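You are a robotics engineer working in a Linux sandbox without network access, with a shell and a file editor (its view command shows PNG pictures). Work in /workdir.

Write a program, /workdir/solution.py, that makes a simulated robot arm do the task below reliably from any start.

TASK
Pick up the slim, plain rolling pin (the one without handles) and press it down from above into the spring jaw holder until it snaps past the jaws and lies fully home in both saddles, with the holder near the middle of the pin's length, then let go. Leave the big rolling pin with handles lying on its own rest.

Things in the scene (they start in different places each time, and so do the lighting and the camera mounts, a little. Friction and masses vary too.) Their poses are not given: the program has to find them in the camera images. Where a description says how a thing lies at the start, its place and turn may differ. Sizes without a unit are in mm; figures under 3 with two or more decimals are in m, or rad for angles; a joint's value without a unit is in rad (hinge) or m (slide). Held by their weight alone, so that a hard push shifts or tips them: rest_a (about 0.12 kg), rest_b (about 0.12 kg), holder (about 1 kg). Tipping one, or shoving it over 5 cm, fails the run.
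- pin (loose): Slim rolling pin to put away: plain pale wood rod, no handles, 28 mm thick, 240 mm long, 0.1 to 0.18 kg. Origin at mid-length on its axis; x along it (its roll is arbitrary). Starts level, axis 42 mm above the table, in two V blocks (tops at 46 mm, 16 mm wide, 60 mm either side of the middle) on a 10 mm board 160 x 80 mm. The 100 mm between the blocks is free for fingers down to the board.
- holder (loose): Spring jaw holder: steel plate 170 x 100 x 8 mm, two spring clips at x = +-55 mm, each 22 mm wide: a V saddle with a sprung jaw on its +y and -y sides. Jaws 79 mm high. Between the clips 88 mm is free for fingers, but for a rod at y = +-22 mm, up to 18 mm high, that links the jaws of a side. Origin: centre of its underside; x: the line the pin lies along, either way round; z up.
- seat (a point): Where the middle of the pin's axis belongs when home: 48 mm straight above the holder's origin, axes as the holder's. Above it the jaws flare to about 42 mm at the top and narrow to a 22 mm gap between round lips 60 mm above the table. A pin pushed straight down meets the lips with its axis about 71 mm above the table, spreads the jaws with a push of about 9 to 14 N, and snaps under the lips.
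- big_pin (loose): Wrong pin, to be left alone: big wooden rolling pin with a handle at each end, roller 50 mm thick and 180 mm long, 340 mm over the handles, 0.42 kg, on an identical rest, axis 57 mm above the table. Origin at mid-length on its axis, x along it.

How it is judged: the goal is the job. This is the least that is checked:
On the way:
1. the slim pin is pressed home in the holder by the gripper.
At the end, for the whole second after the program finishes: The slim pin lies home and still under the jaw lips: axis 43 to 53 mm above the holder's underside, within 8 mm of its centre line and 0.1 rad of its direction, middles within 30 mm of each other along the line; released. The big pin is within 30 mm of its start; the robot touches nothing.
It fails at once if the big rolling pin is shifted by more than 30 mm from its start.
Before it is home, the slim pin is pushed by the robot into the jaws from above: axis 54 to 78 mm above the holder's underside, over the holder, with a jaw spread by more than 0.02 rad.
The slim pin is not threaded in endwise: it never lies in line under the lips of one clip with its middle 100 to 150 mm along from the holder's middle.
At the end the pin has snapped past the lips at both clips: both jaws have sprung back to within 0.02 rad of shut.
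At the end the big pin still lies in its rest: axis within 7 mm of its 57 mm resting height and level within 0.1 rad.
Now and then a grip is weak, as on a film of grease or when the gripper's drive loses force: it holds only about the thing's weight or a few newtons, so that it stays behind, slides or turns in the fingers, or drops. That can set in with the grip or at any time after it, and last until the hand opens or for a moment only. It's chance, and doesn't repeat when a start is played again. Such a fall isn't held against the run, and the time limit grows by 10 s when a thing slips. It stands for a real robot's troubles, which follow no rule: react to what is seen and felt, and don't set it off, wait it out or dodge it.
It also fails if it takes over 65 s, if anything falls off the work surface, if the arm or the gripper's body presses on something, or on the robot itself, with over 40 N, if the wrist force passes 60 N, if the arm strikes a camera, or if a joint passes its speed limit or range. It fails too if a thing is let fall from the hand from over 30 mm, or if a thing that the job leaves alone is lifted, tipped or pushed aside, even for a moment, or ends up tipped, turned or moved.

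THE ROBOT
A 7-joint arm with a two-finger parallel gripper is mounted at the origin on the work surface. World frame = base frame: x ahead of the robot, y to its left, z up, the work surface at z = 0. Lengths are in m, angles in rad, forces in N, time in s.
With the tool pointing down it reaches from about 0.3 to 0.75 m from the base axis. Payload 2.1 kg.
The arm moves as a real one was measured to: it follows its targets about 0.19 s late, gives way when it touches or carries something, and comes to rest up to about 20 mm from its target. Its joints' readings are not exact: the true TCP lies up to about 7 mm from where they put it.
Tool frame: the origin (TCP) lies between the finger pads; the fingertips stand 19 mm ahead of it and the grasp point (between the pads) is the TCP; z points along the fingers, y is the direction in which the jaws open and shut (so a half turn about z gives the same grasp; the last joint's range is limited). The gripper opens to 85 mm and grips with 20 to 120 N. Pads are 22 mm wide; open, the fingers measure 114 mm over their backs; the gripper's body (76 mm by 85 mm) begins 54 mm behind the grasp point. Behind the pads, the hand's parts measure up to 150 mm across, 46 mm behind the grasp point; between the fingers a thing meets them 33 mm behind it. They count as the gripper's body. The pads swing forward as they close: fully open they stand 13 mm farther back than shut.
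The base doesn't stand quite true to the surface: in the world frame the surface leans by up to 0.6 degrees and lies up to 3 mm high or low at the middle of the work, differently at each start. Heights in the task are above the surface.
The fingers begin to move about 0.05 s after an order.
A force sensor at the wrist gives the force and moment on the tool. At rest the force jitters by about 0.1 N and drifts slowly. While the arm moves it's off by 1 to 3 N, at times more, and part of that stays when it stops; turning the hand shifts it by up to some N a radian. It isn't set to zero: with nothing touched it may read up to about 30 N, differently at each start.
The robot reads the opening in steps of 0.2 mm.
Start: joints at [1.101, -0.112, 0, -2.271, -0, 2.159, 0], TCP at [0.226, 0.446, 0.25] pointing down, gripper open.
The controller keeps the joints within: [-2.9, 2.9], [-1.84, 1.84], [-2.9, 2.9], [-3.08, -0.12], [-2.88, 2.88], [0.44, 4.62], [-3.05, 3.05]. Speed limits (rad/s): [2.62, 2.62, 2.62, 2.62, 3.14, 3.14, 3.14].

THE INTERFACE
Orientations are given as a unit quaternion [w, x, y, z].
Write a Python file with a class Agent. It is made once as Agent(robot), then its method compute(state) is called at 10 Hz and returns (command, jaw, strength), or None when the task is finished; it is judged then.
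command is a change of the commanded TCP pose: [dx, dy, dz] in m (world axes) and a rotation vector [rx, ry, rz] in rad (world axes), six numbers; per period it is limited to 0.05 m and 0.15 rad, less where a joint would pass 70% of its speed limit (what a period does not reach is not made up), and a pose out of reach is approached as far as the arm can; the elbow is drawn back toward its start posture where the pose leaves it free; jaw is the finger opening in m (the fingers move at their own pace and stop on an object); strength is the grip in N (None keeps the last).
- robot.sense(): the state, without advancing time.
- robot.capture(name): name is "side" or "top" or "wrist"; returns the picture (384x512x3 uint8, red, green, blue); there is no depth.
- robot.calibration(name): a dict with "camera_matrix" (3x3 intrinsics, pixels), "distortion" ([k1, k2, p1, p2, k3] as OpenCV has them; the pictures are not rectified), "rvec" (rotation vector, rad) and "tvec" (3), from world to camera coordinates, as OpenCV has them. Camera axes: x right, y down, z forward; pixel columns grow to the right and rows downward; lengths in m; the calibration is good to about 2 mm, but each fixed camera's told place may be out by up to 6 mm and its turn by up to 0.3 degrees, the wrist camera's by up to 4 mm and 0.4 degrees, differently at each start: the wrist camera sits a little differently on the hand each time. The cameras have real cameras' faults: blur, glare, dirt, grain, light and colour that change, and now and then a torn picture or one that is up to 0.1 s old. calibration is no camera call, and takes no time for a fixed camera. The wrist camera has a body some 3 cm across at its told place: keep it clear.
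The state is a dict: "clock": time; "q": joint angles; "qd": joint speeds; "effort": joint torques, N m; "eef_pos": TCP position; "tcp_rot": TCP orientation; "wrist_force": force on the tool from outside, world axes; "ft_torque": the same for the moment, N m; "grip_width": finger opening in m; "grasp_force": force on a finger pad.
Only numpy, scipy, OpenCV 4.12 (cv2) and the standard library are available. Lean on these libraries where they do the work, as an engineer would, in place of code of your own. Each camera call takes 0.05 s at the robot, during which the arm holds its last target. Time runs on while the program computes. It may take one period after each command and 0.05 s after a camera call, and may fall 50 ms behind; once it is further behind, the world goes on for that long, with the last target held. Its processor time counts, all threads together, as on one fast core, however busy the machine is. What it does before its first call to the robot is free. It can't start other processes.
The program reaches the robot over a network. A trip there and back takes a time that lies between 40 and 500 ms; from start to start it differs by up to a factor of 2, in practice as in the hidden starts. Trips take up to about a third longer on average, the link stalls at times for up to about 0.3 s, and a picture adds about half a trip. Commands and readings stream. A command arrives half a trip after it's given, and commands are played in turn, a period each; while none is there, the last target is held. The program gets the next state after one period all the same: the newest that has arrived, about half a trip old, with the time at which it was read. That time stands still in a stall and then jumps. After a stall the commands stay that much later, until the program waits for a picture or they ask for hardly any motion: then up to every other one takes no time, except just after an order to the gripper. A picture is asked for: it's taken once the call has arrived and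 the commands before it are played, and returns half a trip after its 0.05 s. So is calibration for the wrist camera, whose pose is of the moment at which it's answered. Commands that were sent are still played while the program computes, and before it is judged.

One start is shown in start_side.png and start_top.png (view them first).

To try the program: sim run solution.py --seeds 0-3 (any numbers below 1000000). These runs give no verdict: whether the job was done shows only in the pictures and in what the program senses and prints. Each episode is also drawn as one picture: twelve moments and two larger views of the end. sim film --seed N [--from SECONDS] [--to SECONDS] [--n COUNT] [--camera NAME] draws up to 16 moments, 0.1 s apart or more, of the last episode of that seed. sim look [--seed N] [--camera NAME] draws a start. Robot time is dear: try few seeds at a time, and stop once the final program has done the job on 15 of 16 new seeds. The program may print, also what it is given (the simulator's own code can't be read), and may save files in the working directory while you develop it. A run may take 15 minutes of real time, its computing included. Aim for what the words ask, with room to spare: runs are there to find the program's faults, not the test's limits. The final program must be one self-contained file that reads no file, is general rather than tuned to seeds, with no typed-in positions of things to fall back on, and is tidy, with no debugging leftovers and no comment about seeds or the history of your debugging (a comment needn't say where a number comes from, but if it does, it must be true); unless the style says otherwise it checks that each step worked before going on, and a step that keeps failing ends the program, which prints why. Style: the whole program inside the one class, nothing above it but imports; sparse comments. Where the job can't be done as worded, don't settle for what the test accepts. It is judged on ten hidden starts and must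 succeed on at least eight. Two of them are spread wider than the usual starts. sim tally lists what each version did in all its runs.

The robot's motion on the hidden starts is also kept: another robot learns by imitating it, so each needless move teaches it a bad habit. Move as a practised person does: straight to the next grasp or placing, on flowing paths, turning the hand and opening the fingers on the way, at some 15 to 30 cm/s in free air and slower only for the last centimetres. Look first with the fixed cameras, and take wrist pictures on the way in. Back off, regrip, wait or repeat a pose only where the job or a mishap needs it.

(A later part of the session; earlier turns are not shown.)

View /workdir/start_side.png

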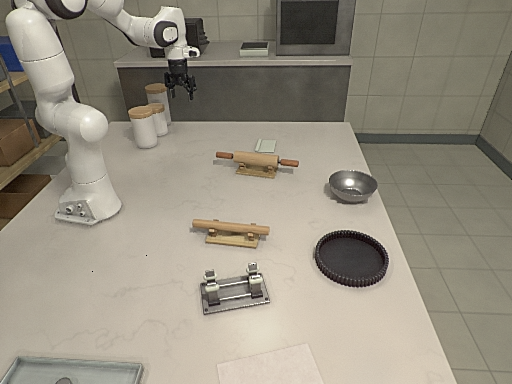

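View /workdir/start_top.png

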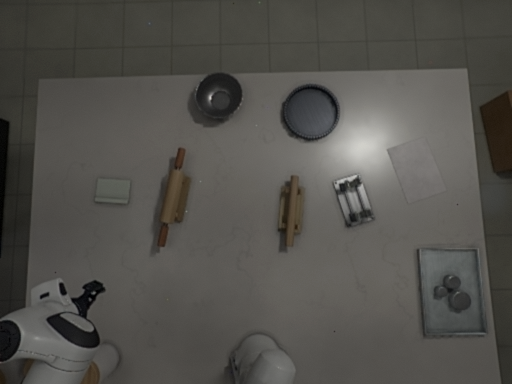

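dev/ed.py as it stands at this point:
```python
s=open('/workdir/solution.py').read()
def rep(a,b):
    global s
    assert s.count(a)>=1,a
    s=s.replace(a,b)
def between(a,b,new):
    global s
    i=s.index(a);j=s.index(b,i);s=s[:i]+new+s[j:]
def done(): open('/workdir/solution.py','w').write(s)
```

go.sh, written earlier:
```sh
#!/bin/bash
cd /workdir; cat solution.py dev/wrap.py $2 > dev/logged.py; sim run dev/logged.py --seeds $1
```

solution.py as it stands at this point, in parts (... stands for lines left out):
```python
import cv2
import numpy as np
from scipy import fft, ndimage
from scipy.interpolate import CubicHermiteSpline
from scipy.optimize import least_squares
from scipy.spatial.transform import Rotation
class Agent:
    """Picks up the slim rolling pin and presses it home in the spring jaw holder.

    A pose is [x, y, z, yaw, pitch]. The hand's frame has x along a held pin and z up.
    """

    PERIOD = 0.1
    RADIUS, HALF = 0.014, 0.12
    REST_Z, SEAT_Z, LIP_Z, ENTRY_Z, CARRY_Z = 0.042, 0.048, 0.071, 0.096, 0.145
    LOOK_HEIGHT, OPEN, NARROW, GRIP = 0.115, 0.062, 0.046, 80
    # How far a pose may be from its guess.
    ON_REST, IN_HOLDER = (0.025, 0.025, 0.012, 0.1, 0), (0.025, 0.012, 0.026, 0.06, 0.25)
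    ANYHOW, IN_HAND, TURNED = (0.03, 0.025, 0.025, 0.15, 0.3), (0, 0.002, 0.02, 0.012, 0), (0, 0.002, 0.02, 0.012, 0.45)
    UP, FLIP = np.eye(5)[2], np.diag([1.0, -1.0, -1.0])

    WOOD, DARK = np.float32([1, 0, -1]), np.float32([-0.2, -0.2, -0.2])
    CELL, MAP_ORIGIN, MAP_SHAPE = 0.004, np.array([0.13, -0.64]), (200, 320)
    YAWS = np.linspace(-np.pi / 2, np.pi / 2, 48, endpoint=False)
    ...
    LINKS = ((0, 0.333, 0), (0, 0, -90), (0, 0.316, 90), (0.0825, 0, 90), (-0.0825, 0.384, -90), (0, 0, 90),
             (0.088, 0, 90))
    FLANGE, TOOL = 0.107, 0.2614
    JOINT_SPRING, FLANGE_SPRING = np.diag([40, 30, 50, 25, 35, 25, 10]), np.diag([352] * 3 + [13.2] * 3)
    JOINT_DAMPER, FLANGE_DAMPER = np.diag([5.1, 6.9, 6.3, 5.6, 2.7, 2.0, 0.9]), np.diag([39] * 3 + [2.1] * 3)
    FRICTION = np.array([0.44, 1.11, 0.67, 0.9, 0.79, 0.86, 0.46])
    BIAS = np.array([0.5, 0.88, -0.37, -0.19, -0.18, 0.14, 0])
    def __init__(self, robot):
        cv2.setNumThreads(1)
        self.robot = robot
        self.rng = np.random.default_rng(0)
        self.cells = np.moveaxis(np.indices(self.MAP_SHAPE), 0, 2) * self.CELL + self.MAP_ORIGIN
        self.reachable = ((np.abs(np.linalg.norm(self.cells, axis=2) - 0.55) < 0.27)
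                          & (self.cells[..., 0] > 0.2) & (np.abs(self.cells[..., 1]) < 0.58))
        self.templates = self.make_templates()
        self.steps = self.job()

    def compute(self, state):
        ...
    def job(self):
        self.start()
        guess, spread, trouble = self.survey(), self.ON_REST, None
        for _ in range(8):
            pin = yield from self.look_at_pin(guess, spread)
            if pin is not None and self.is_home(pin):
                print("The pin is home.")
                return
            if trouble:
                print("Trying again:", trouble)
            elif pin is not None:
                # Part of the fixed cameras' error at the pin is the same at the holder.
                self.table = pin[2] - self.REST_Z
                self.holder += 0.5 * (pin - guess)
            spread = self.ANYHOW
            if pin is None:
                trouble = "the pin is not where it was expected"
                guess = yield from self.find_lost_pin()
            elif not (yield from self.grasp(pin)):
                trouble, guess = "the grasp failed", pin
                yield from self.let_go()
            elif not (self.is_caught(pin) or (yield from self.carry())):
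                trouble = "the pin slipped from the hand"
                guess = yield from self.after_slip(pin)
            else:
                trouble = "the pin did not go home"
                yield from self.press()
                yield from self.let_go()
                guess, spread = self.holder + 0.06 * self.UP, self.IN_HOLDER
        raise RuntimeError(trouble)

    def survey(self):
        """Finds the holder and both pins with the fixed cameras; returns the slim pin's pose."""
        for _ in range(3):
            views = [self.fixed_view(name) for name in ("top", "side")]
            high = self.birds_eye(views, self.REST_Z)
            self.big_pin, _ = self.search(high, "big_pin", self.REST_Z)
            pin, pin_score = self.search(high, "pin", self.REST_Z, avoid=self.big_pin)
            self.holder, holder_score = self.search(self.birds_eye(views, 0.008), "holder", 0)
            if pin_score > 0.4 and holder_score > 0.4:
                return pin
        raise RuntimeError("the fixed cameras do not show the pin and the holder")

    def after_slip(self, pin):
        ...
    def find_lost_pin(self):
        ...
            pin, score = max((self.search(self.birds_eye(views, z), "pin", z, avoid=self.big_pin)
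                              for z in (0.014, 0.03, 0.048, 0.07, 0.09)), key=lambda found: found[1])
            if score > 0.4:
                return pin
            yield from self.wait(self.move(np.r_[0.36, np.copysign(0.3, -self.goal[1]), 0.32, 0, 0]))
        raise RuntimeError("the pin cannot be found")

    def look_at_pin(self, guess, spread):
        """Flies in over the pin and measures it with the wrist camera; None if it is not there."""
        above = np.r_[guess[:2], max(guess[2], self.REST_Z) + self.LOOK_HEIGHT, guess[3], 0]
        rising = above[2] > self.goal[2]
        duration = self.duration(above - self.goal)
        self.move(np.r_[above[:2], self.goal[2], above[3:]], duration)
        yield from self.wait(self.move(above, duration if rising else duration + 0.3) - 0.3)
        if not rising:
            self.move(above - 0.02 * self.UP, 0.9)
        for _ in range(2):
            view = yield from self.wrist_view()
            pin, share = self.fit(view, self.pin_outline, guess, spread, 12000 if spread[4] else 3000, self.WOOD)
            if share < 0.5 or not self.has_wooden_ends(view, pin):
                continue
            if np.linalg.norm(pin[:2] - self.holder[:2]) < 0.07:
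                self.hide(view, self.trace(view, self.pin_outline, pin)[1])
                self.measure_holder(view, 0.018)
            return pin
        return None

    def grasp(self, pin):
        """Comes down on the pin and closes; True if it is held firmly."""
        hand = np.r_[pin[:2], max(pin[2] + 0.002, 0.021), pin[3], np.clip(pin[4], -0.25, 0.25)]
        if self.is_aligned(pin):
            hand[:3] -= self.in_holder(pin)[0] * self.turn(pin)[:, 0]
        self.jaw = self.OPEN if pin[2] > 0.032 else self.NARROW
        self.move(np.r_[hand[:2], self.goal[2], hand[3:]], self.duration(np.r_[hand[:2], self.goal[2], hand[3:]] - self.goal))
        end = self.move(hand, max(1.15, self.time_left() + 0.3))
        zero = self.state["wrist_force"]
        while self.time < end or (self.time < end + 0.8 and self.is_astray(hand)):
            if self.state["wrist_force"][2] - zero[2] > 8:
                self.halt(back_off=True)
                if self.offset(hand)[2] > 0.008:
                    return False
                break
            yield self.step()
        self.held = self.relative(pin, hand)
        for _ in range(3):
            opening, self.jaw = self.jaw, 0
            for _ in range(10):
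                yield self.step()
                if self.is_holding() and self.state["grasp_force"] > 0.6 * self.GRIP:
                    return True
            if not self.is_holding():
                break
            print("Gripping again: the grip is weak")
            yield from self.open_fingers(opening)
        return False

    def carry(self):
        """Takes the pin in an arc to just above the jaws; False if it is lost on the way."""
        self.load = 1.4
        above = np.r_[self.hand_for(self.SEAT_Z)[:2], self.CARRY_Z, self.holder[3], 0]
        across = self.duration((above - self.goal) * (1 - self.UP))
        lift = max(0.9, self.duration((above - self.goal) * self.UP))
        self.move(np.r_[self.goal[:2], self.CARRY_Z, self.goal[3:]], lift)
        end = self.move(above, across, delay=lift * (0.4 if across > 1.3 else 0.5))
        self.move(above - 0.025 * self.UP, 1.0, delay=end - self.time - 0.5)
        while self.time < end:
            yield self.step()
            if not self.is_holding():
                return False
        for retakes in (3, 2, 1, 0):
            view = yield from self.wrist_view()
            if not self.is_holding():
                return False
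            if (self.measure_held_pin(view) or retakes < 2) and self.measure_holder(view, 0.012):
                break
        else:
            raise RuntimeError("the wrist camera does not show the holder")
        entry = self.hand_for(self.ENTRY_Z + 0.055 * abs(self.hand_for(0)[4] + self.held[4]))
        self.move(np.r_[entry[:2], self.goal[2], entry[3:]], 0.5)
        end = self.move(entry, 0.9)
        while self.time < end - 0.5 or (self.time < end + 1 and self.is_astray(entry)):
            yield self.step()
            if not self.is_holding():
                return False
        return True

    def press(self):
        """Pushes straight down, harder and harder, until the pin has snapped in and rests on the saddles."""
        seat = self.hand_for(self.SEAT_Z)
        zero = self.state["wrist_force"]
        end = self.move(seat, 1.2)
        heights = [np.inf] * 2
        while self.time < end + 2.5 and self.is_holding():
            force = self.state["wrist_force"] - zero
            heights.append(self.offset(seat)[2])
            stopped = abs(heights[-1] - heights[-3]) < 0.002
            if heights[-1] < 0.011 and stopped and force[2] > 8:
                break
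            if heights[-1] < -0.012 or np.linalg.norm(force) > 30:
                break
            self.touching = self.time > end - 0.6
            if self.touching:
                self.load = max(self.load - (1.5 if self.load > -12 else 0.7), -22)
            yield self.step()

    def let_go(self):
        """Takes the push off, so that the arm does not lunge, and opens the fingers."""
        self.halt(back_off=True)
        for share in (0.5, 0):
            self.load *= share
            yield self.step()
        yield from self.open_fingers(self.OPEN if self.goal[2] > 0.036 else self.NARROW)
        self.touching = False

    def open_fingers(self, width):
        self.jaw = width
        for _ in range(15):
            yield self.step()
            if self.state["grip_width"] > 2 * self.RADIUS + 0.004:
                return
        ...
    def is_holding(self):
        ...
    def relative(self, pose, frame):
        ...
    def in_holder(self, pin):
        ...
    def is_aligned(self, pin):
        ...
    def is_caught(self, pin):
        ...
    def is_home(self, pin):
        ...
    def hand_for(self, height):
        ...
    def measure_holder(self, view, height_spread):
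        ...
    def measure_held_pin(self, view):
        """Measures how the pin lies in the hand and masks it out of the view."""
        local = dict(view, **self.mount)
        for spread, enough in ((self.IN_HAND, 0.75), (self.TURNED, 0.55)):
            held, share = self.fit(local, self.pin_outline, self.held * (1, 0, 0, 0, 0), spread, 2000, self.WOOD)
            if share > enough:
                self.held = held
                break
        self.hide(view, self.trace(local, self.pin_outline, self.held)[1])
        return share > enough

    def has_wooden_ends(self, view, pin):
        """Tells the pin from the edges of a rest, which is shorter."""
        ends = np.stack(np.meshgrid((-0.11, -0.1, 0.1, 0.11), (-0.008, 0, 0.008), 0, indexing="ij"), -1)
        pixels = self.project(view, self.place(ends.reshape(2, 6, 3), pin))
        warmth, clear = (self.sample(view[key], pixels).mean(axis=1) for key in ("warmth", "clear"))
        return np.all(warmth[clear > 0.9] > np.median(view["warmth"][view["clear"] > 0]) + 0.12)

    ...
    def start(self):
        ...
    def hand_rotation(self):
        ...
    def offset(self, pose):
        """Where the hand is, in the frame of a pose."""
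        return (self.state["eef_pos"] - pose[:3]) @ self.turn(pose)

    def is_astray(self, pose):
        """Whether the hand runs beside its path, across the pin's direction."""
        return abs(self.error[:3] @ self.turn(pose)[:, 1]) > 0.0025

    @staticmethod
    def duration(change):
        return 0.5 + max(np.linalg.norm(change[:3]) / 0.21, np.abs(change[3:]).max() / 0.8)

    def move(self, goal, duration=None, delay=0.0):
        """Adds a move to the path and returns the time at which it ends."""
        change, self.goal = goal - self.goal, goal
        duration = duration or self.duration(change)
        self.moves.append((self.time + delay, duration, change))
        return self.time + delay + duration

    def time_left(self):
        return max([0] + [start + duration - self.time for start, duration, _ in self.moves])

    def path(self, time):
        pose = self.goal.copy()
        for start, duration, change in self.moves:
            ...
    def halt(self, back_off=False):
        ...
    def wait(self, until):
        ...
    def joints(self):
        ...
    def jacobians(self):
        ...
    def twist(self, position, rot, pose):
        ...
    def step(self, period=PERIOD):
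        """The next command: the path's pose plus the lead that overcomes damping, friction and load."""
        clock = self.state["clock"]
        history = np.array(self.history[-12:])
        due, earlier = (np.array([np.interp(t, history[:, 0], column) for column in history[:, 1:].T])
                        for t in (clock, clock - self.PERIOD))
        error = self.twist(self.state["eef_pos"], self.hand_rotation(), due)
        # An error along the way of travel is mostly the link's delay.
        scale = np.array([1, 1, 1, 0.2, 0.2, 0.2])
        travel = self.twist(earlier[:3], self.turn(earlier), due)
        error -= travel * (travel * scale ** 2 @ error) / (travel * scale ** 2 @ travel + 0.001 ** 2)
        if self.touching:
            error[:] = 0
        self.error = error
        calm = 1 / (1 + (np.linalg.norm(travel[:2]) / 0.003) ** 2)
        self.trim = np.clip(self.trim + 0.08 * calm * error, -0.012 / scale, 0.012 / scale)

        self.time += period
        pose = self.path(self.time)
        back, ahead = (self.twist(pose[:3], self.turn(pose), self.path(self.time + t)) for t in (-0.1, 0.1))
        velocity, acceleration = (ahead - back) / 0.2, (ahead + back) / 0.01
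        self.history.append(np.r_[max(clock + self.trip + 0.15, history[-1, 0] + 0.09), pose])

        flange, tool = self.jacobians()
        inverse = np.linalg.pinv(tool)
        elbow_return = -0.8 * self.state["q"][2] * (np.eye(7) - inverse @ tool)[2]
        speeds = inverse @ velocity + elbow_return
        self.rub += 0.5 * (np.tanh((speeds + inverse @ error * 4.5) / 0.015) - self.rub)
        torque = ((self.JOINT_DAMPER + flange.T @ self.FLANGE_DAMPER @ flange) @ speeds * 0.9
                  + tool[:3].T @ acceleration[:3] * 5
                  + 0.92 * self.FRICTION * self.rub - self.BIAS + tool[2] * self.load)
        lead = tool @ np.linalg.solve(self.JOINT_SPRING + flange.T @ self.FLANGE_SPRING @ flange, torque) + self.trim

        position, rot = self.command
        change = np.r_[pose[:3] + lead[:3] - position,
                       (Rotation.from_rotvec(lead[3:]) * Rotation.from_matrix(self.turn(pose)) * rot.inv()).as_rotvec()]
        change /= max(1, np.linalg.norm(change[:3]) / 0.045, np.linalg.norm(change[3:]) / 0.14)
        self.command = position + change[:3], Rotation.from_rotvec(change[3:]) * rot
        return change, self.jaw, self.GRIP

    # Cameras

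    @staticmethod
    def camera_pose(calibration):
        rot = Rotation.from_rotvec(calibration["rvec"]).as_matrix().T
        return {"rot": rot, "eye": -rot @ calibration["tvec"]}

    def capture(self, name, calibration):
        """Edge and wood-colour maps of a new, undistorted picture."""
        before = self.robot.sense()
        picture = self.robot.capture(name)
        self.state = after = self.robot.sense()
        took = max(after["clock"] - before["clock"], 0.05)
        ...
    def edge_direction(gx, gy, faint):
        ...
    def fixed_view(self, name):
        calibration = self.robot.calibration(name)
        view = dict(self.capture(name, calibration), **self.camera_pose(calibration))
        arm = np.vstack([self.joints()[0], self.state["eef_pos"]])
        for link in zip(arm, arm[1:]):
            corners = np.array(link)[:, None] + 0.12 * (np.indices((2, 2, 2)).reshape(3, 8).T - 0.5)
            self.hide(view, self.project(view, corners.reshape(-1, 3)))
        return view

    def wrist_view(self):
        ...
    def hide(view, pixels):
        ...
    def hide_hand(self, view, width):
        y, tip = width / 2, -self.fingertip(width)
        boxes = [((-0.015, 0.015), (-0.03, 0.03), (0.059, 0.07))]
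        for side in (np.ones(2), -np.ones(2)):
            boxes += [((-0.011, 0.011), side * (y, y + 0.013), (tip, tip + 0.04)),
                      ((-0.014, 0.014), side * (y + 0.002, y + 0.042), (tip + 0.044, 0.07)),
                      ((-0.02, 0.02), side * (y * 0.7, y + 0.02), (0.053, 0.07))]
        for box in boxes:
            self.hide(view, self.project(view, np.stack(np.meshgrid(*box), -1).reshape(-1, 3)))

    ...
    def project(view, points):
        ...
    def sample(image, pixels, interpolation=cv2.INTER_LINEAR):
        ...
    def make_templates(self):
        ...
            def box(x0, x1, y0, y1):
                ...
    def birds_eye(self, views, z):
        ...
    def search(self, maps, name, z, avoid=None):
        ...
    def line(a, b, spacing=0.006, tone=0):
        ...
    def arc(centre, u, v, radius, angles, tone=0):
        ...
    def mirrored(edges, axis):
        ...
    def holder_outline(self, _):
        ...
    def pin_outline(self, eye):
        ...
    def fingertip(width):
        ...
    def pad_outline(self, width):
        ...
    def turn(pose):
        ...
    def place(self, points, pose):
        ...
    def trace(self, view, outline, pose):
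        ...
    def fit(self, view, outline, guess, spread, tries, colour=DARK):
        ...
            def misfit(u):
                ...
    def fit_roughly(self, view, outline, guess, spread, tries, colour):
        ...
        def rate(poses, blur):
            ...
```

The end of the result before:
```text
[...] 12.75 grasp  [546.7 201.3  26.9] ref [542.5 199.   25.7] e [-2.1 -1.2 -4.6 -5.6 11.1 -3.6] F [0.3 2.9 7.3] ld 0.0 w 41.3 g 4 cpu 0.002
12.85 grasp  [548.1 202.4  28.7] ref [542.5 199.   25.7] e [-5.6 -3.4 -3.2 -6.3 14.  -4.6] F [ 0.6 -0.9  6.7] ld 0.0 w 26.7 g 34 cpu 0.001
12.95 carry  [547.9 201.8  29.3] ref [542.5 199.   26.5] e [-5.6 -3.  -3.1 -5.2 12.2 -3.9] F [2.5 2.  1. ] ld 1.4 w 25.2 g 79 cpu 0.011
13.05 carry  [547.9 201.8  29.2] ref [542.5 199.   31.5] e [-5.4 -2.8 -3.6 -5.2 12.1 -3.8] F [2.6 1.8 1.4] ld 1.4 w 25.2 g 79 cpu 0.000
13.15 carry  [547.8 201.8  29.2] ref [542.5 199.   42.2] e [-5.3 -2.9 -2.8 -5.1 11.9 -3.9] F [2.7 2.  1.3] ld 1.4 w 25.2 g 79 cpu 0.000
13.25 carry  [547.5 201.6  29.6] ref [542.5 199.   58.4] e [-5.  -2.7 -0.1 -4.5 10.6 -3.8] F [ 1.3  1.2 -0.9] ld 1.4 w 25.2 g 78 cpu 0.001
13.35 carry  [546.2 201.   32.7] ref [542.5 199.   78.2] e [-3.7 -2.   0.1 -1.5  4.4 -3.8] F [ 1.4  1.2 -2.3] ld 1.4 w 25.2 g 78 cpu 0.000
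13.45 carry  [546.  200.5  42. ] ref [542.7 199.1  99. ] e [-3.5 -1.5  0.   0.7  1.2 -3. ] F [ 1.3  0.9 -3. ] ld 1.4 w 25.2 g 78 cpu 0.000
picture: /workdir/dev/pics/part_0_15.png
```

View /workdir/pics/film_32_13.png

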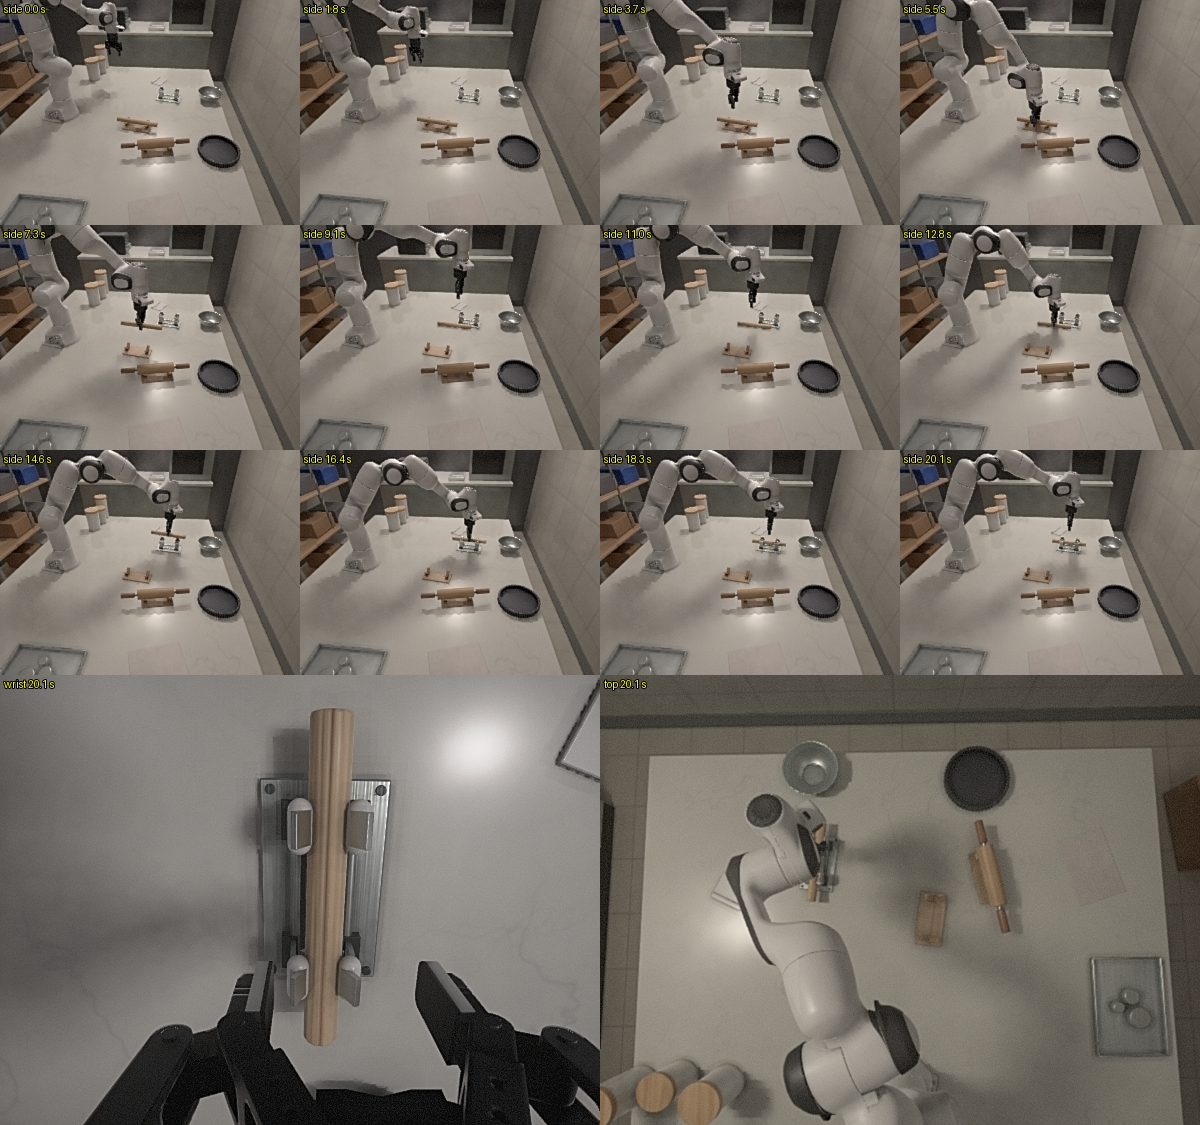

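```bash
cd /workdir/dev; rm -rf pics; python3 - <<'E'
from ed import *
rep("0.042, 0.048, 0.071, 0.096, 0.145","0.042, 0.048, 0.071, 0.096, 0.155")
rep("0.115, 0.062, 0.046, 80","0.115, 0.062, 0.046, 60")
between("    def look_at_pin","        for _ in range(2):",'''    def look_at_pin(self, guess, spread, sink):
        """Flies in over the pin and measures it while sinking on; None if it is not there."""
        height = max(guess[2], self.REST_Z) + self.LOOK_HEIGHT + sink / 4
        end = self.move(np.r_[guess[:2], height, guess[3], 0])
        self.move(self.goal - sink * self.UP, 1.3, delay=end - self.time - 0.45)
        yield from self.wait(end if sink else end - 0.2)
''')
rep("pin = yield from self.look_at_pin(guess, spread)","pin = yield from self.look_at_pin(guess, spread, sink=0 if trouble else 0.075)")
between("    def grasp(self","        for _ in range(3):\n            opening",'''    def grasp(self, pin):
        """Comes down on the pin and closes; True if it is held firmly."""
        on_table = pin[2] < self.table + 0.032
        self.jaw = self.NARROW if on_table else self.OPEN
        hand = self.free_grasp(pin)
        over = np.r_[hand[:2], self.goal[2], hand[3:]]
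        self.move(over)
        end = self.move(hand, 0.7 + (over[2] - hand[2]) / (0.1 if on_table else 0.2))
        zero = self.state["wrist_force"]
        while self.time < end or (self.time < end + 0.8 and self.is_astray(hand)):
            if self.state["wrist_force"][2] - zero[2] > 8 and self.offset(hand)[2] > 0.009:
                return False
            yield self.step()
        self.held = self.relative(pin, hand)
''')
rep("    def carry(self):",'''    def free_grasp(self, pin):
        """The grasp nearest to the pin's middle at which the hand clears the jaws and the big pin."""
        jaws = self.grid((-0.074, -0.055, -0.04, 0.04, 0.055, 0.074), (-0.027, 0.027), (0.06, 0.079))
        roller = self.grid(np.linspace(-0.09, 0.09, 10), (-0.022, 0, 0.022), (0.05, 0.078))
        handles = self.grid(np.linspace(-0.17, 0.17, 18), (-0.012, 0.012), 0.069)
        obstacles = np.vstack([self.place(jaws, self.holder), self.place(np.vstack([roller, handles]), self.big_pin)])
        for shift in sorted(np.linspace(-0.05, 0.05, 21), key=abs):
            hand = np.r_[self.place(np.array([[shift, 0, 0.007]]), pin)[0], pin[3], np.clip(pin[4], -0.25, 0.25)]
            hand[2] = max(hand[2], self.table + 0.022)
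            x, y, z = ((obstacles - hand[:3]) @ self.turn(hand)).T
            half_width = self.jaw / 2 + np.interp(z, (0.02, 0.046), (0.017, 0.035))
            if not np.any((np.abs(x) < 0.026) & (np.abs(y) < half_width) & (z > -0.019)):
                return hand
        raise RuntimeError("the pin lies where the hand has no room")

    def carry(self):''')
between("        above = np.r_[self.hand_for","        while self.time < end:",'''        above = self.hand_for(self.CARRY_Z)
        lift = self.move(np.r_[self.goal[:2], above[2], self.goal[3:]]) - self.time
        end = self.move(above, delay=0.4 * lift)
        self.move(above - 0.043 * self.UP, 1.3, delay=end - self.time - 0.5)
''')
rep("self.held = self.relative(pin, hand)","self.held = self.relative(pin, hand) * (1, 0, 1, 0, 1)")
rep("self.held * (1, 0, 0, 0, 0), spread","self.held, spread")
between("    def press(self):","        yield from self.open_fingers(self.OPEN if",'''    def press(self):
        """Pushes straight down until the hand has reached the seat and rests there.

        The push grows only while the jaws hold the hand up: a pin that slides in the fingers must not be
        driven in between the knuckles.
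        """
        seat = self.hand_for(self.SEAT_Z)
        zero = self.state["wrist_force"]
        end = self.move(seat, 1.2)
        heights = [np.inf] * 2
        while self.time < end + 2.5 and self.is_holding():
            force = self.state["wrist_force"] - zero
            heights.append(self.offset(seat)[2])
            stopped = self.time > end and abs(heights[-1] - heights[-3]) < 0.002
            if stopped and heights[-1] < (0.012 if force[2] > 15 else 0.006) or np.linalg.norm(force) > 35:
                break
            self.touching = self.time > end - 0.6
            if self.touching and self.offset(self.due)[2] > 0.006:
                self.load = max(self.load - 1.5, -20)
            elif self.touching:
                self.load = max(self.load - 0.7, -4)
            yield self.step()

    def let_go(self):
        """Takes the push off, so that the arm does not lunge, and opens the fingers."""
        self.halt(back_off=True)
        self.load = 0
        yield self.step()
''')
rep("        error = self.twist(self.state","        self.due = due\n        error = self.twist(self.state")
rep('''            self.big_pin, _ = self.search(high, "big_pin", self.REST_Z)''','''            self.big_pin, _ = self.search(high, "big_pin", 0)''')
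rep('''self.project(view, np.stack(np.meshgrid(*box), -1).reshape(-1, 3))''','''self.project(view, self.grid(*box))''')
rep('''        ends = np.stack(np.meshgrid((-0.11, -0.1, 0.1, 0.11), (-0.008, 0, 0.008), 0, indexing="ij"), -1)''','''        ends = self.grid((-0.11, -0.1, 0.1, 0.11), (-0.008, 0, 0.008), 0)''')
rep("0.12 * (np.indices((2, 2, 2)).reshape(3, 8).T - 0.5)","self.grid(*[(-0.06, 0.06)] * 3)")
rep('''    @staticmethod
    def turn(pose):''','''    @staticmethod
    def grid(xs, ys, zs):
        return np.stack(np.meshgrid(xs, ys, zs, indexing="ij"), -1).reshape(-1, 3)

    @staticmethod
    def turn(pose):''')
between("    def time_left","    def path","")
rep("- 0.55) < 0.27)","- 0.54) < 0.26)")
done()
E
./go.sh 15 dev/slide.py | cut -c1-140; ./go.sh 16 | tee /tmp/o | cut -c1-140;  python3 show.py log $(grep -o 'key .....' /tmp/o | cut -c5-) 2.5 | cut -c1-190
```

```text
seed 15: stopped at 11.22 s: the arm or the gripper's body pressed on something with over 40 N (gripper body on pin_c0) (11.22 s, 0.35 s of 
  peaks (forces smoothed over 0.04 s; joint_speed as a share of its limit): {'wrist_N': 2.88, 'joint_speed': 0.19}
  printed:
       search pin [ 0.5219  0.2558  0.042  -0.1397  0.    ] 0.56
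       search holder [ 0.5414 -0.3507  0.     -0.2742  0.    ] 0.74
    key f6de4
    0.44 look_at_pin
       fit <lambd   [ 0.0002 -0.0042  0.0038  0.      0.    ] d [ 0.0002 -0.0042  0.0038  0.      0.    ] 0.72
       fit pin_ou   [ 0.5295  0.2523  0.0382 -0.1668  0.    ] d [ 0.0076 -0.0035 -0.0038 -0.0271  0.    ] 0.87
    3.19 grasp
    4.79 carry
       fit pin_ou   [ 0.      0.0004 -0.0049  0.003   0.    ] d [0.     0.0004 0.0021 0.003  0.    ] 1.00
       fit holder   [ 0.5409 -0.3539 -0.0117 -0.2933 -0.0186] d [-0.0043 -0.0015 -0.0079 -0.0057 -0.0186] 0.80
    9.51 press
    11.01 let_go
seed 15 drawn, picture: /workdir/pics/film_35_15.png
1 run
seed 16: ran (14.08 s, 0.65 s of it while the program computed)
  peaks (forces smoothed over 0.04 s; joint_speed as a share of its limit): {'wrist_N': 10.6, 'joint_speed': 0.35}
  printed:
       search pin [0.6663 0.0911 0.042  0.469  0.    ] 0.78
       search holder [ 0.5346  0.2906  0.     -0.0934  0.    ] 0.99
    key a4089
    0.46 look_at_pin
       fit <lambd   [ 0.0027 -0.0012  0.004   0.      0.    ] d [ 0.0027 -0.0012  0.004   0.      0.    ] 0.83
       fit pin_ou   [0.6744 0.0871 0.04   0.4551 0.    ] d [ 0.008 -0.004 -0.002 -0.014  0.   ] 0.85
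    4.33 grasp
    5.91 carry
       fit pin_ou   [ 0.     -0.0003 -0.0015 -0.0028  0.    ] d [ 0.     -0.0003  0.0055 -0.0028  0.    ] 0.90
       fit holder   [ 0.5429  0.2923  0.007  -0.111  -0.0054] d [ 0.0043  0.0037  0.0089 -0.0106 -0.0054] 0.80
    8.91 press
    10.81 let_go
    11.21 look_at_pin
       fit pin_ou   [ 0.5394  0.2892  0.0472 -0.111  -0.0106] d [-0.0036 -0.0031 -0.0197  0.     -0.0051] 0.79
       fit holder   [ 0.5429  0.2896 -0.0032 -0.11   -0.0106] d [-0.     -0.0027 -0.0012  0.001  -0.0106] 0.67
    The pin is home.
    12.52 
    trip 0.107
seed 16 drawn, picture: /workdir/pics/film_36_16.png
1 run
2.52 look_a [448.4 259.6 213.1] ref [520.1 208.9 199.4] e [ 3.2  4.5 -2.6 -2.9  9.  -0. ] F [-0.4  0.3  0.2] ld 0.0 w 62.0 g 0 cpu 0.002
2.62 look_a [474.2 241.2 209.5] ref [543.5 190.1 195.6] e [ 2.1  3.  -2.9 -6.1  7.4  2.5] F [-0.9  0.2  0.5] ld 0.0 w 62.0 g 0 cpu 0.002
2.73 look_a [500.1 222.2 205.3] ref [565.4 172.4 192.1] e [ 1.2  1.8 -2.9 -7.8  8.3  3.9] F [-0.9 -0.2 -0.8] ld 0.0 w 62.0 g 0 cpu 0.000
2.83 look_a [525.5 203.2 200.9] ref [585.5 156.2 188.8] e [ 0.6  0.9 -2.4 -7.6 11.3  4.2] F [-1.1  0.7 -1. ] ld 0.0 w 62.0 g 0 cpu 0.003
2.92 look_a [548.4 184.3 196.3] ref [603.6 141.7 185.9] e [ 0.9  1.  -1.6 -4.6  9.1  4.6] F [0.2 0.9 0.4] ld 0.0 w 62.0 g 0 cpu 0.001
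3.02 look_a [569.4 166.8 192.4] ref [619.4 128.9 183.3] e [ 1.2  1.4 -1.1 -1.7  4.6  4.9] F [-0.8 -0.3 -0.1] ld 0.0 w 62.0 g 0 cpu 0.000
3.12 look_a [588.9 150.8 189. ] ref [632.9 118.1 181.2] e [ 1.4  1.6 -0.9  0.   1.1  4.9] F [-1.   0.2  0.2] ld 0.0 w 62.0 g 0 cpu 0.001
3.23 look_a [606.4 136.4 185.8] ref [643.9 109.2 179.4] e [ 1.6  1.7 -0.6  1.1 -1.2  4.4] F [-2.2 -0.3  0.5] ld 0.0 w 62.0 g 0 cpu 0.002
3.33 look_a [621.7 123.9 183. ] ref [652.5 102.3 178. ] e [ 1.6  1.8 -0.3  1.4 -2.7  3.7] F [-1.4 -0.2  0.1] ld 0.0 w 62.0 g 0 cpu 0.001
3.42 look_a [634.6 114.2 180.4] ref [658.7  97.3 177. ] e [ 1.4  1.4  0.3  0.4 -3.9  3. ] F [-0.9 -0.6  0.4] ld 0.0 w 62.0 g 0 cpu 0.001
3.52 look_a [645.  106.6 178. ] ref [662.9  93.9 175.6] e [ 1.   0.9  1.  -1.2 -4.7  2.5] F [-0.7 -0.3 -0.3] ld 0.0 w 62.0 g 0 cpu 0.000
3.62 look_a [653.1 100.8 176.1] ref [665.2  92.1 172.5] e [ 0.7  0.4  1.6 -2.8 -5.   2. ] F [-1.  -0.2  0.2] ld 0.0 w 62.0 g 0 cpu 0.002
3.73 look_a [659.1  96.2 174.6] ref [666.2  91.3 167.2] e [ 0.7  0.2  2.  -3.3 -4.6  0.8] F [-0.9 -0.   0.1] ld 0.0 w 62.0 g 0 cpu 0.002
3.83 look_a [662.9  93.2 172.7] ref [666.3  91.1 159.6] e [ 0.9 -0.   1.7 -3.9 -3.4 -0.2] F [-0.9 -0.2  0.5] ld 0.0 w 62.0 g 0 cpu 0.000
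3.92 look_a [663.9  91.5 169.3] ref [666.3  91.1 150.2] e [ 1.9  0.1  0.9 -4.5 -6.8 -0.2] F [-1.1 -0.3  0.5] ld 0.0 w 62.0 g 0 cpu 0.001
4.03 look_a [664.5  91.1 164.5] ref [666.3  91.1 119. ] e [ 1.7  0.1  0.2 -5.7 -7.8  0.1] F [-1.5  0.1  0.2] ld 0.0 w 62.0 g 0 cpu 0.001
4.12 grasp  [666.1  91.3 157.6] ref [666.7  90.9 110.5] e [-1.1  0.  -0.  -6.5  5.9 -1.1] F [-1.  -0.2  0.4] ld 0.0 w 62.0 g 0 cpu 0.087
4.51 grasp  [666.1  90.  107.9] ref [668.5  90.1 101.8] e [ 0.7  0.9  0.6 -1.4  1.7 -1.8] F [-1.  -0.3 -0.9] ld 0.0 w 62.0 g 0 cpu 0.000
4.61 grasp  [665.9  89.8 103.6] ref [671.2  88.7  92.5] e [ 1.4  0.8  0.7  0.4  0.1 -2.9] F [-1.5 -0.5 -0.7] ld 0.0 w 62.0 g 0 cpu 0.002
4.71 grasp  [666.8  89.9 102.8] ref [673.4  87.6  82.6] e [ 1.4  0.3  0.4 -0.9  3.1 -3.4] F [-1.3 -0.1  0.5] ld 0.0 w 62.0 g 0 cpu 0.000
4.81 grasp  [668.1  89.7  99.7] ref [674.4  87.1  72.3] e [ 1.   0.1  0.2 -4.1  5.4 -1.3] F [-0.8  0.1  0.9] ld 0.0 w 62.0 g 0 cpu 0.001
4.91 grasp  [669.9  89.2  92.5] ref [674.4  87.1  62.3] e [ 1.1 -0.4  0.3 -7.6  4.3  0.8] F [-1.4 -0.2  0.3] ld 0.0 w 62.0 g 0 cpu 0.000
5.01 grasp  [671.5  88.5  82. ] ref [674.4  87.1  54.3] e [  1.6  -0.8   0.3 -10.    1.6   1.6] F [-1.3 -0.1 -0.6] ld 0.0 w 62.0 g 0 cpu 0.000
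5.11 grasp  [672.8  88.   70.2] ref [674.4  87.1  49.2] e [  1.4  -0.8   0.1 -10.3   0.6   1.3] F [-1.3  0.2 -0.1] ld 0.0 w 62.0 g 0 cpu 0.001
5.21 grasp  [673.8  87.3  59.4] ref [674.4  87.1  47.2] e [ 0.6 -0.2 -0.  -7.6  1.9  0.7] F [-1.6 -0.1  0.2] ld 0.0 w 62.0 g 0 cpu 0.000
5.31 grasp  [674.7  87.   51.6] ref [674.4  87.1  47. ] e [-0.3  0.1  0.  -4.8  3.7 -0. ] F [-1.1  0.  -0.7] ld 0.0 w 62.0 g 0 cpu 0.003
5.41 grasp  [675.3  87.2  47.2] ref [674.4  87.1  47. ] e [-0.9 -0.1  0.1 -3.1  4.4 -0.6] F [-1.  -0.2 -0.5] ld 0.0 w 62.0 g 0 cpu 0.000
5.51 grasp  [675.3  87.3  45.8] ref [674.4  87.1  47. ] e [-0.9 -0.2  0.5 -2.1  3.2 -1.1] F [-0.8 -0.1 -0. ] ld 0.0 w 62.0 g 0 cpu 0.002
5.61 grasp  [675.6  87.5  45.9] ref [674.4  87.1  47. ] e [-1.2 -0.4  1.1 -2.1  3.4 -1.2] F [-0.8 -0.   0.2] ld 0.0 w 57.3 g 0 cpu 0.001
5.71 grasp  [675.5  87.5  45.7] ref [674.4  87.1  47. ] e [-1.1 -0.4  1.3 -2.2  3.  -1.2] F [-0.8 -0.   0.1] ld 0.0 w 42.5 g 0 cpu 0.002
5.81 grasp  [675.3  87.7  45.5] ref [674.4  87.1  47. ] e [-0.9 -0.6  1.6 -2.8  2.2 -1.2] F [-0.  -3.9  1.5] ld 0.0 w 27.5 g 9 cpu 0.001
5.91 carry  [675.4  87.6  45.8] ref [674.4  87.1  47.9] e [-1.  -0.5  1.3 -2.6  2.2 -1. ] F [-0.8  0.3 -0.4] ld 1.4 w 26.3 g 59 cpu 0.005
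6.01 carry  [675.3  87.6  45.6] ref [674.4  87.1  52.9] e [-0.9 -0.5  1.4 -2.7  1.8 -1. ] F [-0.4  0.5 -0.1] ld 1.4 w 26.3 g 59 cpu 0.000
6.11 carry  [675.3  87.6  45.8] ref [674.4  87.1  63.8] e [-0.9 -0.5  1.5 -2.7  1.8 -0.9] F [-0.7  0.5 -0.9] ld 1.4 w 26.3 g 59 cpu 0.003
6.21 carry  [675.5  87.4  47. ] ref [674.4  87.1  80. ] e [-1.1 -0.3  0.4 -2.1  2.1 -0.9] F [-1.4  0.1 -2.8] ld 1.4 w 26.3 g 59 cpu 0.000
6.31 carry  [676.   87.3  53. ] ref [674.2  87.3  99.6] e [-1.6 -0.2  0.1 -1.3  3.4 -0.6] F [-1.3 -0.1 -2.9] ld 1.4 w 26.3 g 59 cpu 0.002
6.41 carry  [676.4  86.9  65. ] ref [672.9  89.4 119.9] e [-2.   0.2  0.   0.2  3.6 -0.3] F [-1.4 -0.  -2.6] ld 1.4 w 26.3 g 59 cpu 0.000
6.51 carry  [675.9  86.8  82.4] ref [669.3  94.7 137.9] e [-1.5  0.4  0.   1.7  2.1 -0.1] F [ 0.  -0.6 -1.9] ld 1.4 w 26.3 g 59 cpu 0.001
6.61 carry  [674.1  87.8 103.3] ref [662.9 104.1 151.2] e [-0.3  0.2 -0.   1.4 -1.4  0. ] F [-1.2 -1.2 -2.4] ld 1.4 w 26.3 g 59 cpu 0.000
6.71 carry  [670.8  91.2 124.6] ref [653.8 117.7 158.7] e [ 0.9 -0.1  0.1 -1.4 -6.6 -0.7] F [-1.1 -0.2 -1.5] ld 1.4 w 26.3 g 59 cpu 0.000
6.81 carry  [666.2  97.7 143.2] ref [642.1 135.  160.9] e [  0.6   0.7  -0.3  -5.9 -11.   -3. ] F [-0.4 -0.7 -1.2] ld 1.4 w 26.3 g 59 cpu 0.002
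6.91 carry  [659.1 107.5 156. ] ref [628.4 155.3 161. ] e [  0.3   1.8  -2.1  -9.  -13.4  -3.8] F [-0.5 -1.  -0.6] ld 1.4 w 26.3 g 59 cpu 0.002
7.01 carry  [649.3 121.6 162.3] ref [613.5 177.5 161. ] e [  0.9   1.6  -3.2  -8.4 -14.5  -1.4] F [-0.3 -0.1 -1.3] ld 1.4 w 26.3 g 59 cpu 0.000
7.11 carry  [636.  139.5 163.7] ref [598.2 200.2 161. ] e [  2.    1.5  -2.9  -3.9 -19.5  -0.6] F [-1.4 -0.3 -1.7] ld 1.4 w 26.3 g 59 cpu 0.000
7.21 carry  [622.7 160.9 163.3] ref [583.3 222.2 161. ] e [  1.4   0.9  -2.3   0.4 -15.8  -0.6] F [-1.7 -0.4 -1.8] ld 1.4 w 26.3 g 59 cpu 0.000
7.31 carry  [608.2 184.2 162.4] ref [569.8 242.3 161. ] e [  0.6   0.2  -1.4   3.8 -10.7  -1.8] F [-1.4 -0.  -1.8] ld 1.4 w 26.3 g 59 cpu 0.001
7.41 carry  [593.  207.2 162. ] ref [558.3 259.3 161. ] e [ 0.4 -0.  -1.   6.6 -6.4 -2.8] F [-1.6  0.3 -1.9] ld 1.4 w 26.3 g 59 cpu 0.000
7.51 carry  [578.5 228.7 162. ] ref [549.4 272.6 160.7] e [ 0.5  0.  -1.   8.9 -2.8 -3. ] F [-2.6 -0.1 -1. ] ld 1.4 w 26.3 g 59 cpu 0.000
7.61 carry  [565.5 247.4 162.5] ref [543.3 281.6 159.3] e [ 0.7  0.2 -1.5 10.2  0.2 -1.8] F [-2.1  0.4 -1.2] ld 1.4 w 26.3 g 59 cpu 0.000
7.71 carry  [554.9 263.1 162.7] ref [539.9 286.6 156.5] e [ 0.6  0.4 -1.8  8.3  1.7  0. ] F [-0.8  0.7 -1.9] ld 1.4 w 26.3 g 59 cpu 0.001
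7.81 carry  [547.1 274.9 162.3] ref [538.7 288.5 152.4] e [ 0.4  0.4 -2.1  5.8  2.3  2.4] F [-2.3  1.  -1.8] ld 1.4 w 26.3 g 59 cpu 0.000
7.91 carry  [542.  282.4 160.5] ref [538.6 288.6 147. ] e [ 0.5  0.4 -2.   4.1  2.1  4.8] F [-1.4  1.4 -1.9] ld 1.4 w 26.3 g 59 cpu 0.001
8.01 carry  [538.7 285.8 157.9] ref [538.6 288.6 129.1] e [ 1.6  0.3 -1.9  3.1  1.5  7.7] F [-1.8  1.2 -1.2] ld 1.4 w 26.3 g 59 cpu 0.003
8.11 carry  [537.5 286.4 154.2] ref [538.8 288.9 124.2] e [ 0.3  1.5 -0.1  2.1  3.3  2.3] F [-1.6  0.6 -1.8] ld 1.4 w 26.3 g 59 cpu 0.102
8.51 carry  [538.1 287.4 122.9] ref [540.  289.9 119.9] e [ 0.8  1.5  0.7  4.7 -0.5  0.9] F [-1.7  0.9 -2.4] ld 1.4 w 26.3 g 59 cpu 0.001
8.61 carry  [538.  287.3 120.4] ref [541.6 291.3 116. ] e [ 1.3  1.9  1.   5.5 -1.8  0.1] F [-1.8  1.  -1.7] ld 1.4 w 26.3 g 59 cpu 0.000
8.71 carry  [538.7 287.7 120.4] ref [542.7 292.3 112.7] e [ 1.   1.8  0.7  4.1  0.8 -0.6] F [-2.1  0.8 -1.5] ld 1.4 w 26.3 g 59 cpu 0.000
8.81 carry  [539.7 288.5 119.8] ref [542.9 292.6 109.9] e [ 0.2  1.3  0.3  3.   2.9 -1.4] F [-1.7  0.8 -1.2] ld 1.4 w 26.3 g 59 cpu 0.002
8.91 press  [541.2 289.3 117.7] ref [542.9 292.6 107.1] e [-0.4  1.3  0.1  3.3  2.5 -3. ] F [-1.5  0.5 -1.2] ld 1.4 w 26.3 g 59 cpu 0.007
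9.01 press  [542.4 290.  114.3] ref [542.9 292.6 103.8] e [-0.3  1.8  0.1  4.1  1.  -5.1] F [-1.5  1.1 -1.3] ld 1.4 w 26.3 g 59 cpu 0.000
9.11 press  [543.2 290.5 110.4] ref [542.9 292.6  99.7] e [-0.4  2.  -0.1  4.4  0.6 -6.7] F [-1.4  1.2 -1.4] ld 1.4 w 26.3 g 59 cpu 0.001
9.21 press  [543.4 290.9 106.9] ref [542.9 292.6  94.4] e [-0.5  1.6 -0.1  4.3  0.7 -7.1] F [-1.6  0.8 -1.3] ld 1.4 w 26.3 g 59 cpu 0.000
9.31 press  [543.4 291.3 103.3] ref [542.9 292.6  87.8] e [-0.4  1.3 -0.1  4.   0.2 -7.2] F [-1.5  0.6 -1. ] ld 1.4 w 26.3 g 59 cpu 0.002
9.41 press  [543.5 291.6  99.2] ref [542.9 292.6  80.5] e [-0.5  1.  -0.1  3.7 -0.  -5.6] F [-1.9  1.1 -1.4] ld 1.4 w 26.3 g 59 cpu 0.000
9.51 press  [543.5 291.8  94.1] ref [542.9 292.6  73.1] e [-0.6  0.7 -0.1  3.7 -0.2 -3.3] F [-1.7  0.7 -1.2] ld 1.4 w 26.3 g 59 cpu 0.000
9.61 press  [543.7 292.2  87.6] ref [542.9 292.6  66.6] e [0. 0. 0. 0. 0. 0.] F [-1.6  0.9 -1.2] ld 0.7 w 26.3 g 59 cpu 0.001
9.71 press  [543.8 292.4  80.2] ref [542.9 292.6  61.4] e [0. 0. 0. 0. 0. 0.] F [-2.   1.5 -1.5] ld 0.0 w 26.3 g 59 cpu 0.000
9.81 press  [543.9 292.1  73.2] ref [542.9 292.6  58.2] e [0. 0. 0. 0. 0. 0.] F [-2.7 -0.6  5.6] ld -0.7 w 26.3 g 60 cpu 0.002
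9.91 press  [544.9 292.7  71. ] ref [542.9 292.6  56.7] e [0. 0. 0. 0. 0. 0.] F [-3.  -0.   5.7] ld -1.4 w 26.3 g 60 cpu 0.002
10.01 press  [545.2 292.8  70.3] ref [542.9 292.6  56.5] e [0. 0. 0. 0. 0. 0.] F [-2.9 -0.4  5.9] ld -2.1 w 26.3 g 60 cpu 0.000
10.11 press  [545.4 292.9  68.9] ref [542.9 292.6  56.5] e [0. 0. 0. 0. 0. 0.] F [-2.4 -0.5  5.4] ld -3.6 w 26.3 g 60 cpu 0.002
10.21 press  [545.4 292.7  66.6] ref [542.9 292.6  56.5] e [0. 0. 0. 0. 0. 0.] F [-1.3 -0.2  3.4] ld -5.1 w 26.3 g 60 cpu 0.001
10.31 press  [544.6 292.1  63.4] ref [542.9 292.6  56.5] e [0. 0. 0. 0. 0. 0.] F [-0.2  0.4  1.5] ld -6.6 w 26.3 g 59 cpu 0.000
10.41 press  [543.1 291.2  59.3] ref [542.9 292.6  56.5] e [0. 0. 0. 0. 0. 0.] F [-0.4  1.6 -0.5] ld -4.0 w 26.3 g 59 cpu 0.002
10.51 press  [540.8 290.4  54. ] ref [542.9 292.6  56.5] e [0. 0. 0. 0. 0. 0.] F [-0.7  1.9 -2.8] ld -4.0 w 26.3 g 59 cpu 0.002
10.61 press  [539.5 290.1  50.6] ref [542.9 292.6  56.5] e [0. 0. 0. 0. 0. 0.] F [-2.2  0.3  3.7] ld -4.0 w 26.3 g 60 cpu 0.003
10.71 press  [539.6 290.1  50.7] ref [542.9 292.6  56.5] e [0. 0. 0. 0. 0. 0.] F [-2.   0.2  3.1] ld -4.0 w 26.3 g 60 cpu 0.002
10.81 let_go [539.6 290.2  50.8] ref [541.3 291.4  53.6] e [0. 0. 0. 0. 0. 0.] F [-2.4  0.   2.8] ld 0.0 w 26.3 g 60 cpu 0.008
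10.91 let_go [539.6 290.2  50.8] ref [539.6 290.2  50.8] e [0. 0. 0. 0. 0. 0.] F [-2.4  0.1  2.9] ld 0.0 w 26.3 g 60 cpu 0.000
11.01 let_go [539.6 290.2  50.8] ref [539.6 290.2  50.8] e [0. 0. 0. 0. 0. 0.] F [-2.4  0.1  2.9] ld 0.0 w 26.3 g 60 cpu 0.000
11.11 let_go [540.1 290.3  50.9] ref [539.6 290.2  50.8] e [0. 0. 0. 0. 0. 0.] F [-2.   0.4 -0. ] ld 0.0 w 31.2 g 0 cpu 0.000
11.21 look_a [542.  291.3  51.1] ref [539.6 290.2  51.6] e [-1.7 -0.7  0.9  5.5 -2.7 -0.7] F [-1.4  1.2  0.3] ld 0.0 w 45.8 g 0 cpu 0.007
11.31 look_a [542.3 291.5  51.1] ref [539.8 290.3  56.3] e [-2.7 -1.4 -0.3  4.5 -0.9 -0.7] F [-1.5  0.7  0.1] ld 0.0 w 60.4 g 0 cpu 0.000
11.41 look_a [542.4 291.5  51.1] ref [540.  290.4  66.8] e [-2.7 -1.3  0.   4.5 -0.9 -0.6] F [-1.4  0.8 -0. ] ld 0.0 w 62.0 g 0 cpu 0.002
11.51 look_a [542.7 291.8  52. ] ref [540.4 290.7  82.8] e [-3.  -1.6  0.3  3.8  0.3 -0.8] F [-1.6  1.  -0.9] ld 0.0 w 62.0 g 0 cpu 0.001
11.61 look_a [544.4 292.9  57.1] ref [540.9 291.  102.8] e [-4.6 -2.6  0.2 -0.5  6.2 -0.7] F [-2.   1.  -1.3] ld 0.0 w 62.0 g 0 cpu 0.000
11.71 look_a [545.  293.3  68. ] ref [541.5 291.4 124.6] e [-4.9 -2.8  0.2 -2.4  7.4 -0.5] F [-1.3  0.6 -1.5] ld 0.0 w 62.0 g 0 cpu 0.001
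11.81 look_a [544.4 292.9  85. ] ref [542.  291.7 145.3] e [-3.9 -2.2  0.2 -2.1  5.2 -0.5] F [-1.1  0.9 -0.9] ld 0.0 w 62.0 g 0 cpu 0.000
11.91 look_a [542.9 292.1 106.6] ref [542.4 292.  162.5] e [-1.8 -1.1  0.1 -1.4  2.4 -0.7] F [-1.1  1.4 -0.5] ld 0.0 w 62.0 g 0 cpu 0.001
12.01 look_a [540.3 291.  129.8] ref [542.7 292.2 174.4] e [ 1.3  0.5 -0.  -0.9 -0.4 -1.1] F [-1.9  0.9  0.1] ld 0.0 w 62.0 g 0 cpu 0.001
12.11 look_a [537.5 289.7 151.3] ref [542.9 292.3 180.5] e [ 4.6  2.1 -0.1 -0.4 -2.9 -1.7] F [-1.6  0.9  0.3] ld 0.0 w 62.0 g 0 cpu 0.000
12.21 look_a [535.9 289.  168.7] ref [542.9 292.3 182. ] e [ 6.7  3.1 -0.2 -0.2 -4.7 -2.3] F [-2.6  0.7  1.2] ld 0.0 w 62.0 g 0 cpu 0.000
```

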